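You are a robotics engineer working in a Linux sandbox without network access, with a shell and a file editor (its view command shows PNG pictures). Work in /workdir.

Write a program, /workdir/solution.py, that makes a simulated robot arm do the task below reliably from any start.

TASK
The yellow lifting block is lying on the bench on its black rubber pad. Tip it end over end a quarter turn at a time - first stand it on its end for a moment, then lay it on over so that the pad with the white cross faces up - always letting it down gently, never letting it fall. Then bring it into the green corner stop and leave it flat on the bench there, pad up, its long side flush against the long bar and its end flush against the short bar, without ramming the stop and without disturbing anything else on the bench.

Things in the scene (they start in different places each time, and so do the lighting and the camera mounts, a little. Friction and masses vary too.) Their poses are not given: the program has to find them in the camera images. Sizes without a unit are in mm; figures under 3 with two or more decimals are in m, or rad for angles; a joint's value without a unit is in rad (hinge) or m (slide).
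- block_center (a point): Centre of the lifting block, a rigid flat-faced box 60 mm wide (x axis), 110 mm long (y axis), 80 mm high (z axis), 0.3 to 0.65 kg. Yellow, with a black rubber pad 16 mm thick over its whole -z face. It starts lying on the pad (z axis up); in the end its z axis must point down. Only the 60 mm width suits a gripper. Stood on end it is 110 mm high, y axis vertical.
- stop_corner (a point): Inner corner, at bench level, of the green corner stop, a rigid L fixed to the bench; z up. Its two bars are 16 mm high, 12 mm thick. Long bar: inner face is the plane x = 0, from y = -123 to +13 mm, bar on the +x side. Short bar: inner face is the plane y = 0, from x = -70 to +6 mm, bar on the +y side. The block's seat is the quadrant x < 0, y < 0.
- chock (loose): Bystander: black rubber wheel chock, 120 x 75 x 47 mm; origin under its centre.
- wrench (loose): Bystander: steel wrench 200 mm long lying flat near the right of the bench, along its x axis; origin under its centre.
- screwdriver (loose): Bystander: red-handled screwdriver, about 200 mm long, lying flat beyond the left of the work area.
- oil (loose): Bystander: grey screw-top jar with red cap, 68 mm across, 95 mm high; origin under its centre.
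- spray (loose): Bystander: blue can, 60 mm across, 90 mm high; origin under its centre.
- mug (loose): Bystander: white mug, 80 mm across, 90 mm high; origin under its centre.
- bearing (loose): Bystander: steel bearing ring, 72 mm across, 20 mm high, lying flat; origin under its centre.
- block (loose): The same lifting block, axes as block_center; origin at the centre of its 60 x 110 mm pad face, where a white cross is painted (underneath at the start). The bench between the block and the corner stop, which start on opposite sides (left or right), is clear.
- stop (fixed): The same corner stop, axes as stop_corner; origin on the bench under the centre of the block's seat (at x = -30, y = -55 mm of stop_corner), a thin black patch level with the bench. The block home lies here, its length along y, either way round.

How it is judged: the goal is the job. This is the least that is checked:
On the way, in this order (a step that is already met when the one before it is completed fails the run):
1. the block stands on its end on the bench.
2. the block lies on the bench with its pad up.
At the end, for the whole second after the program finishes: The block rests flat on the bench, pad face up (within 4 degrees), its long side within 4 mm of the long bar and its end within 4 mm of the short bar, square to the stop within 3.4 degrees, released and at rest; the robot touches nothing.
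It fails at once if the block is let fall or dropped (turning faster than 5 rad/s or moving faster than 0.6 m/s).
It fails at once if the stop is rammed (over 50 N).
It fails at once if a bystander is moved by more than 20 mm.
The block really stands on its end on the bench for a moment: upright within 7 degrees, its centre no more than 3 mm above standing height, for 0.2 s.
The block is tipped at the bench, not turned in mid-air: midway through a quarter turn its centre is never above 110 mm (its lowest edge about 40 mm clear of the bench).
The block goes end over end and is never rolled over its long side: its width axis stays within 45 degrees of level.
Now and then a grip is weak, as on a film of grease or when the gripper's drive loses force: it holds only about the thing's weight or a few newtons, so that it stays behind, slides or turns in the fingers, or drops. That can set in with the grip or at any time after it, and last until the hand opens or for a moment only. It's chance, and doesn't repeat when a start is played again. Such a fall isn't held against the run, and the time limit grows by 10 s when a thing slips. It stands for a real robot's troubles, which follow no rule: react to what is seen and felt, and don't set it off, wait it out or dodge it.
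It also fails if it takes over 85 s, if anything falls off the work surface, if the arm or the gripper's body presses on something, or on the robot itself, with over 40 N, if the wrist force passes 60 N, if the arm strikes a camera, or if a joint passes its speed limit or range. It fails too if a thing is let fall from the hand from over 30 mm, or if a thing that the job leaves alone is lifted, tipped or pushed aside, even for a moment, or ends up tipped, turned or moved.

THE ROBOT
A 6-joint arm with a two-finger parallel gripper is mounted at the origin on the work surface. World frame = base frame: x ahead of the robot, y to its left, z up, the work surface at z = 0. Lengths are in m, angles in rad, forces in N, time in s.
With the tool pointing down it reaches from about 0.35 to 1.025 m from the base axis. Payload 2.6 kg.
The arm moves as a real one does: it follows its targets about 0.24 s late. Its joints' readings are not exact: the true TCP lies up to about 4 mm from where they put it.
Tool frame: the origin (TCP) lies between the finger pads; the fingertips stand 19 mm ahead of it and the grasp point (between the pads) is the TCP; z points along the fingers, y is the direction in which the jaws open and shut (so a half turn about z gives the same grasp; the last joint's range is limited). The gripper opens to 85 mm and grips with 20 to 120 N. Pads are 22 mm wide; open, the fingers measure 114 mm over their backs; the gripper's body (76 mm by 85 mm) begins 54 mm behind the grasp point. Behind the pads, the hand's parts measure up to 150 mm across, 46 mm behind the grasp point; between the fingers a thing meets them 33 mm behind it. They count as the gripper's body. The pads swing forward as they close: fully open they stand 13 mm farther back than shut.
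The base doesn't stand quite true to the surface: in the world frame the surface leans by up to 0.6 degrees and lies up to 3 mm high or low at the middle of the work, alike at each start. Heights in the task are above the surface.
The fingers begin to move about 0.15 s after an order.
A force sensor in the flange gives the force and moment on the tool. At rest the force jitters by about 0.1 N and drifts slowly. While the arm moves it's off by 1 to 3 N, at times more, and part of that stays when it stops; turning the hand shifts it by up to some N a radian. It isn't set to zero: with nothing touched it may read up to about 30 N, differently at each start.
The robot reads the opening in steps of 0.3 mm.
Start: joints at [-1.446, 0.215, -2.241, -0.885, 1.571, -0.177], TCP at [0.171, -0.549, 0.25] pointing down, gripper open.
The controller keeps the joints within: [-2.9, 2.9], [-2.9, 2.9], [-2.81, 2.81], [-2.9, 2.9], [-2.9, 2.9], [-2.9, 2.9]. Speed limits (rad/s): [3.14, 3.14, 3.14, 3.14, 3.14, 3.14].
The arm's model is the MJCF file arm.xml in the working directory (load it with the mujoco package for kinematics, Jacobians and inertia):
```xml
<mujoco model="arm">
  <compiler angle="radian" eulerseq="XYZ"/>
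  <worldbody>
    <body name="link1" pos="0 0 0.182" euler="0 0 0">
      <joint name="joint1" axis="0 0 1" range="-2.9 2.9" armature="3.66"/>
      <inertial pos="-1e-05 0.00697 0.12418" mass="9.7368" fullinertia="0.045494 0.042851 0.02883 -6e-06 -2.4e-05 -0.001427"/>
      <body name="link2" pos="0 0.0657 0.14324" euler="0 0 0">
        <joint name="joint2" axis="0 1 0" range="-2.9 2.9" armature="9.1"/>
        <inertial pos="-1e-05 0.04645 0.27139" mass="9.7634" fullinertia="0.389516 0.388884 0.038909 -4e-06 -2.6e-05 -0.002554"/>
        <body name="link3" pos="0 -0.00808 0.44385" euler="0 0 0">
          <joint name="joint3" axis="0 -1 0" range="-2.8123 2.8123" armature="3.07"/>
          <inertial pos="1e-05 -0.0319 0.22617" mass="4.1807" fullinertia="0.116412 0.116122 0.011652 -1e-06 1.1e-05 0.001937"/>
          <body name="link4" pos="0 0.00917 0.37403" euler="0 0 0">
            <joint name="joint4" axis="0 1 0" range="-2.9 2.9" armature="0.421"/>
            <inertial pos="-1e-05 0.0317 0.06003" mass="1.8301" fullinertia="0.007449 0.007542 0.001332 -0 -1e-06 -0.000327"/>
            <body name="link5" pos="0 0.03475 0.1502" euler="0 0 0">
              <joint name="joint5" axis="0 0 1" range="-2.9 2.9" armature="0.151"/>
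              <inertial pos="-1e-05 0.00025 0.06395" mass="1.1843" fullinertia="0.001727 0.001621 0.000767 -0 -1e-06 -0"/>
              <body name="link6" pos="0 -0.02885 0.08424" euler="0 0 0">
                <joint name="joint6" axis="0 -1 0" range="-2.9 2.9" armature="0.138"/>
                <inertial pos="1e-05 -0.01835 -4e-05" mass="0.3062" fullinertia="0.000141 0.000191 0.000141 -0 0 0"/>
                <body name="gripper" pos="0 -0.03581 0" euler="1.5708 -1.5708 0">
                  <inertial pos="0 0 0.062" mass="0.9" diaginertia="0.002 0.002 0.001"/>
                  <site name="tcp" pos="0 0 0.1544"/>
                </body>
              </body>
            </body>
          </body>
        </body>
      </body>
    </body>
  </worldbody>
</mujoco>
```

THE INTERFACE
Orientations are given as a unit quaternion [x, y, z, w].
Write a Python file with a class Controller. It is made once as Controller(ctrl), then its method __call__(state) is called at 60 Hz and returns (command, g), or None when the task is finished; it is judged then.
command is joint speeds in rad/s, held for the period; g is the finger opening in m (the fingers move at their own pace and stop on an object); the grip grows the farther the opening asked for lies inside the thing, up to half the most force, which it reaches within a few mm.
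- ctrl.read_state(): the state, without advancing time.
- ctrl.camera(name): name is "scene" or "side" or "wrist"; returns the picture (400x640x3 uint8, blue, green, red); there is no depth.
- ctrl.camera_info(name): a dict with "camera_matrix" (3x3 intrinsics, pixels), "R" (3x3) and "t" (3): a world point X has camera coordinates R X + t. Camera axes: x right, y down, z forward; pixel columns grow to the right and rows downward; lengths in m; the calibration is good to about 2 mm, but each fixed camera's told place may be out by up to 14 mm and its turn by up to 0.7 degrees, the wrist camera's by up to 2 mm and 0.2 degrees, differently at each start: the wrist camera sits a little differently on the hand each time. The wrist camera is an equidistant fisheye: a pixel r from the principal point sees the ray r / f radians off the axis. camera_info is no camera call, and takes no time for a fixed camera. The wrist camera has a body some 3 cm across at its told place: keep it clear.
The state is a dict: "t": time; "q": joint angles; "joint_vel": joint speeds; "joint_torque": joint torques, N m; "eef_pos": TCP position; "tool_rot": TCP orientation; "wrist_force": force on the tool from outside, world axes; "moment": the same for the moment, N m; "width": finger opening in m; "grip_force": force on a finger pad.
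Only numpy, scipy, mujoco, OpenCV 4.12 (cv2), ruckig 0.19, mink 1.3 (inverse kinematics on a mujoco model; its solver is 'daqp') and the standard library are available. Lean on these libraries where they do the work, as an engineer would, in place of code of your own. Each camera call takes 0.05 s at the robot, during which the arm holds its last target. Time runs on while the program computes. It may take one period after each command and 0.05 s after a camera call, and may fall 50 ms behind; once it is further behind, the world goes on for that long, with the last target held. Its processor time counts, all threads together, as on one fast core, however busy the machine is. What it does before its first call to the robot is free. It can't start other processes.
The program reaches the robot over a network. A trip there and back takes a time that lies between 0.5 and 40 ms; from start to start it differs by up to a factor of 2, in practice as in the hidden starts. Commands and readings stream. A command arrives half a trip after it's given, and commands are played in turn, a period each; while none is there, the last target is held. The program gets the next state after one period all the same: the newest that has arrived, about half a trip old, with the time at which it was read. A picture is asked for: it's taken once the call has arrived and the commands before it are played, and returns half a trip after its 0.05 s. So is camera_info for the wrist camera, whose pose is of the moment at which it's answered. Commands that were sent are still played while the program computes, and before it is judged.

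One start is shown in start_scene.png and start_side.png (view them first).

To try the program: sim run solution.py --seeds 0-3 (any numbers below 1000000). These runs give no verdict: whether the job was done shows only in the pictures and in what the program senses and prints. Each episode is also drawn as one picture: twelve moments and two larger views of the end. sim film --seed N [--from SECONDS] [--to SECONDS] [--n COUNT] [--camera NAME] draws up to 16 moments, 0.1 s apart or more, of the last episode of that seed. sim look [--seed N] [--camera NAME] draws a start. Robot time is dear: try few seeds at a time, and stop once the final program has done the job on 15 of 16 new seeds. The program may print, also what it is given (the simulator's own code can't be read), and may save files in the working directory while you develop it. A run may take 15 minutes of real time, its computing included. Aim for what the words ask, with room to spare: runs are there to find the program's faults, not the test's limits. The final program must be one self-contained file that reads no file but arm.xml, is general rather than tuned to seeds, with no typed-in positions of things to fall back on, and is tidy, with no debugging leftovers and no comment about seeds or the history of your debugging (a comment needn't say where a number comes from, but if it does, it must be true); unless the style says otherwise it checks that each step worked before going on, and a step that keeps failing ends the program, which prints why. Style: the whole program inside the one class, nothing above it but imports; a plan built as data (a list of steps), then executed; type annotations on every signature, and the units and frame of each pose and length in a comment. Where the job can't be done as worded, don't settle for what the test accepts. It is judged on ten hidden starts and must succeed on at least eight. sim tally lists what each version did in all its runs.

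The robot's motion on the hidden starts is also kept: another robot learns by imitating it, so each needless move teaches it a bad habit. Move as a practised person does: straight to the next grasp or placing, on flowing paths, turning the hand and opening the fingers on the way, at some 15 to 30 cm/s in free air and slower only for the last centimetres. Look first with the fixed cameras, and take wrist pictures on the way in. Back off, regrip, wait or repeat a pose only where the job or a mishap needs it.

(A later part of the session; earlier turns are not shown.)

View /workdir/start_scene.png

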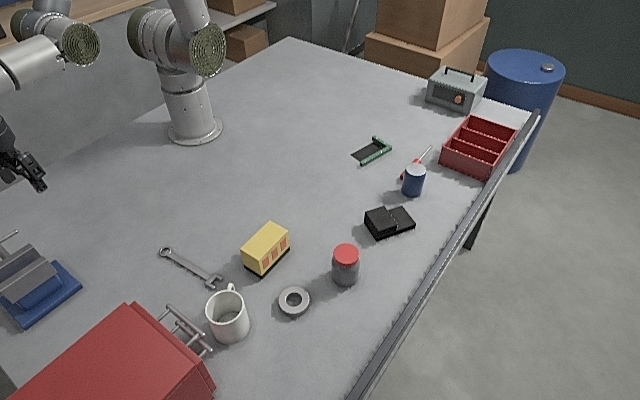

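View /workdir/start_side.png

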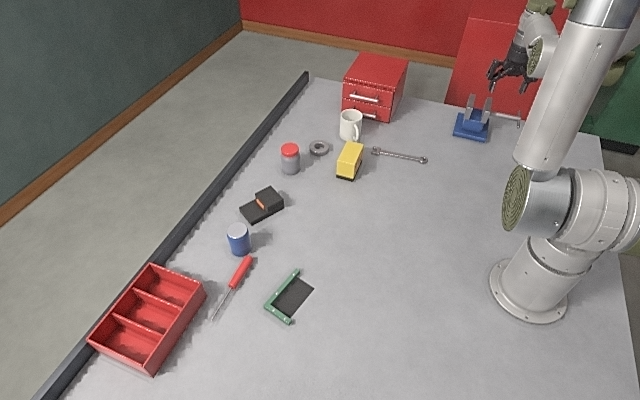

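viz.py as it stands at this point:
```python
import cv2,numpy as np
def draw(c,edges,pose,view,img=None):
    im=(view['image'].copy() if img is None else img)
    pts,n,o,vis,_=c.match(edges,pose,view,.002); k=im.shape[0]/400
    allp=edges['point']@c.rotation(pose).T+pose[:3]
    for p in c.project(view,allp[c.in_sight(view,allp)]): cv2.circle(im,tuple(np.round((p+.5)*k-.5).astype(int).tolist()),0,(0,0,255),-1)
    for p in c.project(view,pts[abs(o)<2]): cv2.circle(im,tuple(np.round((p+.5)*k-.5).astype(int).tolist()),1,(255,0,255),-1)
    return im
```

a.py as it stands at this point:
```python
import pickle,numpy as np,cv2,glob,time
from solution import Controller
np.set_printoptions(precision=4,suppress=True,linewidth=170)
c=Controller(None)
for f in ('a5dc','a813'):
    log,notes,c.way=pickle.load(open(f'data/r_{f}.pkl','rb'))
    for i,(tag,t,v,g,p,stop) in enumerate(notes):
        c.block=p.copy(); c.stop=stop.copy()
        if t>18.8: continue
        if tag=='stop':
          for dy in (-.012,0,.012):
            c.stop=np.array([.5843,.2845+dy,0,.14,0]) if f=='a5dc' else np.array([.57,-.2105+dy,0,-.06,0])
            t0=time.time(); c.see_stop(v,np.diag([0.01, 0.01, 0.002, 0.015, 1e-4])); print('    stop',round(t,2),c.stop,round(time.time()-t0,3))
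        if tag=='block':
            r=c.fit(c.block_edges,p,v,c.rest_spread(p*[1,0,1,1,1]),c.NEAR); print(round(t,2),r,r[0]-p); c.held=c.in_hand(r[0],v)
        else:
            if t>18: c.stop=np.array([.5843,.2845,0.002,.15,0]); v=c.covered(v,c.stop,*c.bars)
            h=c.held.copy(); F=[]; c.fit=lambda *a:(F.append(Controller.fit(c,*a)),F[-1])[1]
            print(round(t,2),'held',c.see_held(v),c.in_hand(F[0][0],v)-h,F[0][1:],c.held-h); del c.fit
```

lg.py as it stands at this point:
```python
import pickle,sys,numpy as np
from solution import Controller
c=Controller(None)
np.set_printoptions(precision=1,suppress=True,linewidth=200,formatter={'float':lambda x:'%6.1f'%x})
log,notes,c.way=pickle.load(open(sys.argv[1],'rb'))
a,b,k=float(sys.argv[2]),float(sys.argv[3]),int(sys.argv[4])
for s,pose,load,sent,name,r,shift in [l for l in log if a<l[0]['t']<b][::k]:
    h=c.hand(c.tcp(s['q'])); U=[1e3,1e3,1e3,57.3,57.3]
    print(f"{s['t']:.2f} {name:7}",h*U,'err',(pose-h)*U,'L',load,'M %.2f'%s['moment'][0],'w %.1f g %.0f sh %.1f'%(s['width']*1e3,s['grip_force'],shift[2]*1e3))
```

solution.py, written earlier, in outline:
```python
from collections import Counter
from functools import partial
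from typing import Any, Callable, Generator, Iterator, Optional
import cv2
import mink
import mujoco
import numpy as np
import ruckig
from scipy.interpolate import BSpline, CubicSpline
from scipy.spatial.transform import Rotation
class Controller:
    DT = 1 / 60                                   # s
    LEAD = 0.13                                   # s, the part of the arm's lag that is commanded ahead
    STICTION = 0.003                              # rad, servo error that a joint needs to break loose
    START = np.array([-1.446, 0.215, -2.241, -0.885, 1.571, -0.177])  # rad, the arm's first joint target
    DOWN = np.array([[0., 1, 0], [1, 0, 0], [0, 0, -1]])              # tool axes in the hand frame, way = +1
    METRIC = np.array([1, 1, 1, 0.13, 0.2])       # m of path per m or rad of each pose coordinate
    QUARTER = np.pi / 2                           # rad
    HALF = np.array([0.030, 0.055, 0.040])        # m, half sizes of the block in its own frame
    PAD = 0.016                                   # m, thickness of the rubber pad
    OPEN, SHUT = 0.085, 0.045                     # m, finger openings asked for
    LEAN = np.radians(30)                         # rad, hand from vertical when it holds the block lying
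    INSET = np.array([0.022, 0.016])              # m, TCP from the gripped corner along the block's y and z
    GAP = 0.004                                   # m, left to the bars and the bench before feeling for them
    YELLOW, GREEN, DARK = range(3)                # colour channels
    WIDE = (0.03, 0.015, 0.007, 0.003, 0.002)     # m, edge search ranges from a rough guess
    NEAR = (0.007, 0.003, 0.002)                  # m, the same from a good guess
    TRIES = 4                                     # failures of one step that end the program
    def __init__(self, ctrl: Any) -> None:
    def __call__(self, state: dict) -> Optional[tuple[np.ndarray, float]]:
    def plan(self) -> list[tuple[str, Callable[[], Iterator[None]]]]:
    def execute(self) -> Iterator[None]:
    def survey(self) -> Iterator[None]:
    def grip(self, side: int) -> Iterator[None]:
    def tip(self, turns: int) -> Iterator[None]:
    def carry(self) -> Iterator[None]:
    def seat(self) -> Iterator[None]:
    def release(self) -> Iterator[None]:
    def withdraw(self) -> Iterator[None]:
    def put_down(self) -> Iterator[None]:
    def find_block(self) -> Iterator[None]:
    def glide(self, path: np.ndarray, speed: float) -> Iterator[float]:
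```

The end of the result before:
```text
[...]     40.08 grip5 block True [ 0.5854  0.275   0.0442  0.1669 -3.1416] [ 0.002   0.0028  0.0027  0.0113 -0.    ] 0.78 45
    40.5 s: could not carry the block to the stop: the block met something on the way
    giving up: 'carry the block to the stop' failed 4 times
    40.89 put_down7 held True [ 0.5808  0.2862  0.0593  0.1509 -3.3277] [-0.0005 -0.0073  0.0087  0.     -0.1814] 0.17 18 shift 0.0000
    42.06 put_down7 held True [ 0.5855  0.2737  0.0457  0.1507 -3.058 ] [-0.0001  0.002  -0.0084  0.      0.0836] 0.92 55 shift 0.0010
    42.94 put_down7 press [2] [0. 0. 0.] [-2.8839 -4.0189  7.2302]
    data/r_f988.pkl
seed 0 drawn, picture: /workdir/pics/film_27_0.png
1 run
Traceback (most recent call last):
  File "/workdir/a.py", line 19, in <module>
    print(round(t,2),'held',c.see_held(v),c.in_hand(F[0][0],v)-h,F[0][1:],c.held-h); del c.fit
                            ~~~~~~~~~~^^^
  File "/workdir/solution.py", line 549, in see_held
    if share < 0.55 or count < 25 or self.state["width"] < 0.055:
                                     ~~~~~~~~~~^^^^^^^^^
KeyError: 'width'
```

```bash
cd /workdir; cat > a.py <<'E'
import pickle,numpy as np,cv2,glob,time
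from solution import Controller
from viz import draw
np.set_printoptions(precision=4,suppress=True,linewidth=170)
c=Controller(None)
log,notes,c.way=pickle.load(open(f'data/r_f988.pkl','rb')); ims=[]
for i,(tag,t,v,g,p,stop) in enumerate(notes):
    if 13<t<14:
        v=c.covered(v,p,c.block_edges['point']); s=np.array([.5838,.2846,.0025,.1413,0])
        ims.append(draw(c,c.stop_edges,s,v)); ims.append(draw(c,c.stop_edges,stop,v))
        for dy in (0,-.012,.012): print(c.fit(c.stop_edges,s+[0,dy,0,0,0],v,np.diag([0.01, 0.01, 0.002, 0.015, 1e-4]),c.WIDE[1:]))
    if 14<t<24: ims.append(draw(c,c.block_edges,p,v))
ims=[i[:,100:540] for i in ims[:12]]
cv2.imwrite('pics/m.png',np.vstack([np.hstack(ims[i:i+4]) for i in (0,4,8)]))
E
python a.py; python lg.py data/r_f988.pkl 3.8 12 8
```

View /workdir/pics/m.png

```text
(array([ 0.5835,  0.2849,  0.0033,  0.1485, -0.    ]), 0.967741935483871, 60)
(array([ 0.5835,  0.2849,  0.0032,  0.1485, -0.    ]), 0.9516129032258065, 59)
(array([ 0.5805,  0.3066,  0.0031,  0.1428, -0.    ]), 0.6976744186046512, 30)
(array([0.584 , 0.2845, 0.0033, 0.1496, 0.    ]), 0.7716535433070866, 98)
(array([0.5841, 0.2846, 0.0034, 0.1493, 0.    ]), 0.7559055118110236, 96)
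(array([0.5807, 0.3064, 0.0035, 0.1495, 0.    ]), 0.7816091954022989, 68)
3.84 tip1    [ 562.4 -308.2   63.9  -15.8   30.0] err [   0.5    0.3    0.6    0.1    0.0] L [  -4.3   -0.2    6.9] M -0.50 w 59.2 g 68 sh 0.2
3.98 tip1    [ 562.3 -308.1   63.9  -15.8   30.0] err [   0.8    0.7    1.7    0.2   -0.4] L [  -1.2   -1.6    0.8] M -1.04 w 59.2 g 67 sh 0.4
4.11 tip1    [ 562.0 -307.1   64.5  -15.8   29.5] err [   2.4    1.9    5.1    0.5   -2.2] L [   1.3   -0.5   -2.7] M -1.08 w 59.2 g 67 sh 0.4
4.24 tip1    [ 562.3 -305.2   68.6  -15.3   27.1] err [   4.5    5.1    7.9    0.8   -4.1] L [   0.2   -0.6   -5.3] M -1.38 w 59.2 g 67 sh 0.1
4.38 tip1    [ 565.1 -300.6   76.0  -14.5   22.8] err [   5.2    8.4    8.5    1.1   -5.9] L [  -0.6   -0.6   -6.1] M -1.28 w 59.2 g 66 sh -0.4
4.51 tip1    [ 568.9 -292.3   84.2  -13.5   16.8] err [   5.0    9.6    7.6    1.2   -6.6] L [  -0.1   -0.8   -5.9] M -1.06 w 59.2 g 66 sh -0.9
4.64 tip1    [ 572.8 -282.2   91.7  -12.3   10.2] err [   4.4   10.1    6.2    1.2   -6.6] L [   0.1   -1.2   -5.7] M -0.81 w 59.2 g 66 sh -1.3
4.78 tip1    [ 576.2 -271.3   97.9  -11.1    3.6] err [   3.9   10.5    4.7    1.2   -6.7] L [  -0.7   -1.8   -5.9] M -0.54 w 59.2 g 66 sh -1.8
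4.91 tip1    [ 580.2 -260.2  104.3  -10.0   -3.1] err [   2.6   11.3    1.8    1.2   -6.7] L [   0.1   -1.9   -5.1] M -0.30 w 59.2 g 66 sh -2.2
5.04 tip1    [ 583.1 -248.2  108.0   -8.8   -9.7] err [   1.9   11.6    0.0    1.2   -6.7] L [  -0.2   -2.3   -5.1] M -0.03 w 59.2 g 66 sh -2.5
5.17 tip1    [ 585.6 -235.7  110.3   -7.6  -16.3] err [   1.1   11.8   -1.7    1.1   -6.8] L [  -1.1   -3.0   -5.4] M 0.24 w 59.2 g 66 sh -3.0
5.31 tip1    [ 587.7 -222.9  111.1   -6.4  -22.9] err [   0.2   11.7   -3.5    1.1   -6.8] L [  -0.8   -2.3   -3.3] M 0.57 w 59.2 g 67 sh -3.3
5.44 tip1    [ 589.4 -210.2  110.7   -5.2  -29.6] err [  -0.8   11.6   -5.3    1.1   -6.8] L [  -2.6   -0.9    0.6] M 0.74 w 59.2 g 67 sh -3.3
5.58 tip1    [ 590.6 -197.6  108.9   -4.0  -36.2] err [  -1.8   11.3   -6.8    1.0   -6.8] L [  -2.5   -0.5    2.5] M 0.80 w 59.2 g 67 sh -3.0
5.71 tip1    [ 590.9 -185.0  105.7   -2.9  -42.8] err [  -2.4   10.3   -8.2    1.0   -6.8] L [  -1.5   -0.4    3.5] M 0.86 w 59.2 g 67 sh -2.6
5.84 tip1    [ 590.7 -173.0  101.2   -1.7  -49.4] err [  -2.9    7.7   -8.3    0.8   -5.8] L [  -1.0    0.4    4.2] M 0.78 w 59.2 g 68 sh -2.2
5.97 tip1    [ 590.2 -163.1   96.3   -0.7  -54.9] err [  -2.9    3.4   -6.5    0.4   -3.7] L [   0.1    1.4    6.4] M 0.44 w 59.2 g 68 sh -1.6
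6.11 tip1    [ 589.5 -157.1   92.7   -0.1  -58.4] err [  -2.6   -0.5   -3.7   -0.0   -1.5] L [   1.2    2.3    7.1] M 0.29 w 59.2 g 68 sh -0.8
6.24 release1 [ 589.2 -155.0   91.4    0.2  -59.7] err [  -2.3   -2.4   -1.9   -0.2   -0.3] L [   2.4    0.8    5.7] M 0.46 w 59.2 g 68 sh -0.2
6.42 release1 [ 588.6 -155.5   91.2    0.2  -59.9] err [  -1.7   -2.0   -1.7   -0.3   -0.1] L [   1.3   -3.1   -0.6] M 1.17 w 59.2 g 67 sh -0.2
6.56 grip2   [ 588.6 -156.1   92.5    0.2  -60.2] err [  -1.7   -1.4   -3.0   -0.2    0.1] L [  -0.1   -3.6    2.1] M 0.70 w 74.4 g 0 sh 0.0
6.69 grip2   [ 588.5 -156.5   92.5    0.1  -60.2] err [  -1.5   -1.2   -2.5   -0.2    0.8] L [   0.3    0.1    0.5] M 0.68 w 85.0 g 0 sh 0.0
6.83 grip2   [ 586.0 -159.9   88.1   -0.2  -59.1] err [   1.1    1.1    3.8    0.1    2.5] L [   0.0   -0.3   -0.8] M 0.72 w 85.0 g 0 sh 0.0
6.96 grip2   [ 585.6 -161.1   89.8   -0.2  -56.3] err [   1.5    0.2    5.4    0.1    5.0] L [  -0.2    0.2   -0.1] M 0.67 w 85.0 g 0 sh 0.0
7.09 grip2   [ 585.8 -162.8   93.1   -0.1  -51.0] err [   1.6   -1.1    6.6    0.1    7.6] L [  -0.2    0.4   -0.1] M 0.63 w 85.0 g 0 sh 0.0
7.22 grip2   [ 586.0 -165.4   97.5   -0.1  -43.3] err [   1.7   -2.5    6.7    0.1   10.0] L [   0.1    0.1   -0.3] M 0.51 w 85.0 g 0 sh 0.0
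7.36 grip2   [ 586.3 -169.3  102.8   -0.0  -33.3] err [   1.7   -3.0    5.1    0.1   11.3] L [   0.3   -0.2    0.2] M 0.35 w 85.0 g 0 sh 0.0
7.49 grip2   [ 586.9 -174.0  107.9   -0.0  -22.1] err [   1.4   -2.7    2.3    0.1   11.5] L [   0.4    0.1    0.8] M 0.11 w 85.0 g 0 sh 0.0
7.62 grip2   [ 586.3 -178.1  110.2   -0.0  -10.8] err [   2.3   -2.9    0.8    0.1   11.5] L [  -0.2   -0.1   -0.5] M -0.08 w 85.0 g 0 sh 0.0
7.76 grip2   [ 586.2 -182.4  110.9    0.0    0.6] err [   2.7   -3.1   -0.8    0.1   11.5] L [  -0.0    0.2    0.4] M -0.29 w 85.0 g 0 sh 0.0
7.89 grip2   [ 586.0 -186.5  109.9    0.1   12.0] err [   3.2   -3.4   -2.0    0.0   11.5] L [   0.3    0.1    0.4] M -0.50 w 85.0 g 0 sh 0.0
8.03 grip2   [ 586.0 -190.5  106.9    0.1   23.4] err [   3.6   -3.8   -2.7    0.0   11.3] L [   0.2   -0.4   -0.3] M -0.73 w 85.0 g 0 sh 0.0
8.21 grip2   [ 586.5 -197.4  104.2   -0.1   37.4] err [   3.7   -1.3   -5.2    0.4    7.2] L [  -0.6   -0.3    0.2] M -0.96 w 85.0 g 0 sh -3.0
8.34 grip2   [ 587.0 -200.2  100.1    0.2   45.4] err [   3.7   -2.4   -7.3    0.8    6.5] L [  -0.2   -0.4    0.4] M -1.04 w 85.0 g 0 sh -3.0
8.47 grip2   [ 587.6 -203.7   93.5    0.8   52.1] err [   3.1   -0.9   -4.1    0.3    4.8] L [   0.1   -0.1   -0.2] M -1.15 w 85.0 g 0 sh -3.0
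8.61 grip2   [ 587.6 -205.4   89.1    1.0   56.9] err [   3.2   -0.2   -1.3    0.1    2.6] L [   0.0   -0.3   -0.6] M -1.19 w 85.0 g 0 sh -3.0
8.74 grip2   [ 587.7 -206.2   86.8    1.0   59.4] err [   3.1    0.4    0.6    0.0    0.6] L [   0.3    0.2    0.1] M -1.21 w 85.0 g 0 sh -3.0
8.88 grip2   [ 588.7 -206.0   86.7    1.0   60.1] err [   2.2    0.2    0.7    0.0   -0.1] L [   0.0    0.5   -0.1] M -1.19 w 77.3 g 0 sh -3.0
9.01 tip2    [ 589.7 -206.8   87.3    1.0   60.1] err [   1.2    1.0    0.1    0.1   -0.1] L [  -0.7    1.1    4.6] M 0.26 w 59.2 g 66 sh 0.1
9.19 tip2    [ 589.8 -207.4   87.2    1.0   60.0] err [   1.0    2.2    1.0    0.1   -0.4] L [  -2.9   -2.5    4.0] M -0.79 w 59.2 g 67 sh 0.5
9.32 tip2    [ 590.2 -207.1   87.5    0.9   59.6] err [   0.6    4.9    4.0    0.1   -1.9] L [  -6.1   -5.4   10.0] M 0.22 w 59.2 g 67 sh 1.3
9.46 tip2    [ 590.3 -204.0   89.7    1.0   57.7] err [   0.4    8.5    7.7    0.1   -4.1] L [  -4.5   -5.3    6.7] M -0.56 w 59.2 g 67 sh 2.2
9.59 tip2    [ 589.9 -196.5   94.3    1.0   53.7] err [   0.6   11.4    9.2    0.1   -6.1] L [   0.7   -1.6   -4.0] M -2.03 w 59.2 g 66 sh 2.3
9.72 tip2    [ 589.2 -185.2  100.3    1.1   47.8] err [   1.1   12.2    7.5    0.0   -6.9] L [   0.0   -0.5   -5.8] M -1.96 w 59.2 g 66 sh 1.9
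9.86 tip2    [ 589.1 -172.9  105.2    1.1   41.2] err [   0.9   12.4    5.1   -0.0   -7.0] L [  -0.2   -0.2   -5.0] M -1.73 w 59.2 g 66 sh 1.6
9.99 tip2    [ 588.8 -160.4  108.0    1.1   34.5] err [   1.0   12.7    3.5    0.0   -7.0] L [  -0.6    0.2   -5.6] M -1.53 w 59.2 g 66 sh 1.2
10.12 tip2    [ 588.8 -148.0  109.7    1.1   27.8] err [   0.8   13.1    1.5    0.1   -7.0] L [  -3.2    0.3    1.2] M -0.43 w 59.2 g 67 sh 1.0
10.26 tip2    [ 588.7 -135.2  110.1    1.1   21.1] err [   0.6   13.1    0.1    0.1   -7.0] L [  -6.7    1.1    4.9] M -0.30 w 59.2 g 66 sh 1.8
10.39 tip2    [ 589.0 -122.5  109.4    1.1   14.5] err [  -0.0   13.0   -1.7    0.0   -7.0] L [  -0.9    0.0   -3.6] M -0.69 w 59.2 g 66 sh 1.8
10.53 tip2    [ 589.3 -110.0  107.2    1.2    7.8] err [  -0.5   12.6   -4.2    0.0   -7.0] L [   0.1   -0.8   -4.6] M -0.56 w 59.2 g 66 sh 1.5
10.66 tip2    [ 589.4  -97.9  102.9    1.2    1.1] err [  -0.9   11.9   -6.0    0.0   -7.0] L [  -1.4   -0.3   -0.7] M -0.12 w 59.2 g 66 sh 1.3
10.79 tip2    [ 589.7  -86.3   97.4    1.2   -5.6] err [  -1.5   11.1   -7.3    0.0   -7.0] L [  -4.8    1.4    4.5] M 0.12 w 59.2 g 67 sh 1.6
10.93 tip2    [ 589.9  -75.5   90.7    1.3  -12.3] err [  -1.9   10.0   -8.3    0.0   -7.0] L [  -4.2    2.3    5.1] M 0.11 w 59.2 g 67 sh 2.2
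11.06 tip2    [ 589.8  -65.6   82.9    1.3  -18.8] err [  -2.1    7.6   -7.7   -0.1   -6.0] L [  -1.9    2.1    4.8] M -0.02 w 59.2 g 67 sh 2.7
11.19 tip2    [ 589.7  -57.6   75.3    1.4  -24.4] err [  -2.0    4.0   -4.9   -0.1   -4.0] L [  -3.4    3.5    5.7] M -0.18 w 59.2 g 67 sh 3.3
11.32 tip2    [ 589.5  -52.9   70.1    1.5  -28.0] err [  -1.8    0.9   -1.2   -0.2   -1.8] L [  -2.3    2.9    5.7] M -0.26 w 59.2 g 67 sh 3.9
11.52 carry1  [ 589.3  -51.4   68.4    1.4  -29.7] err [  -1.7   -0.4    0.7   -0.1   -0.3] L [   1.4    1.0   -0.1] M 0.50 w 59.2 g 66 sh 0.0
11.65 carry1  [ 589.0  -51.9   68.4    1.3  -29.8] err [  -1.5    2.1    2.0    0.1   -0.1] L [   0.8    0.4   -2.9] M 0.79 w 59.2 g 66 sh 0.0
11.78 carry1  [ 588.5  -50.7   69.9    1.2  -29.9] err [  -1.5   10.7    2.3    0.4   -0.1] L [   1.1   -1.7   -4.9] M 0.80 w 59.2 g 66 sh 0.0
11.92 carry1  [ 586.0  -40.5   71.3    1.5  -29.9] err [   0.0   19.2    2.3    0.6   -0.1] L [   0.4   -1.8   -5.3] M 0.85 w 59.2 g 66 sh 0.0
Traceback (most recent call last):
  File "/workdir/a.py", line 14, in <module>
    cv2.imwrite('pics/m.png',np.vstack([np.hstack(ims[i:i+4]) for i in (0,4,8)]))
                             ~~~~~~~~~^^^^^^^^^^^^^^^^^^^^^^^^^^^^^^^^^^^^^^^^^^
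ValueError: all the input array dimensions except for the concatenation axis must match exactly, but along dimension 1, the array at index 0 has size 1760 and the array at index 2 has size 1320
```

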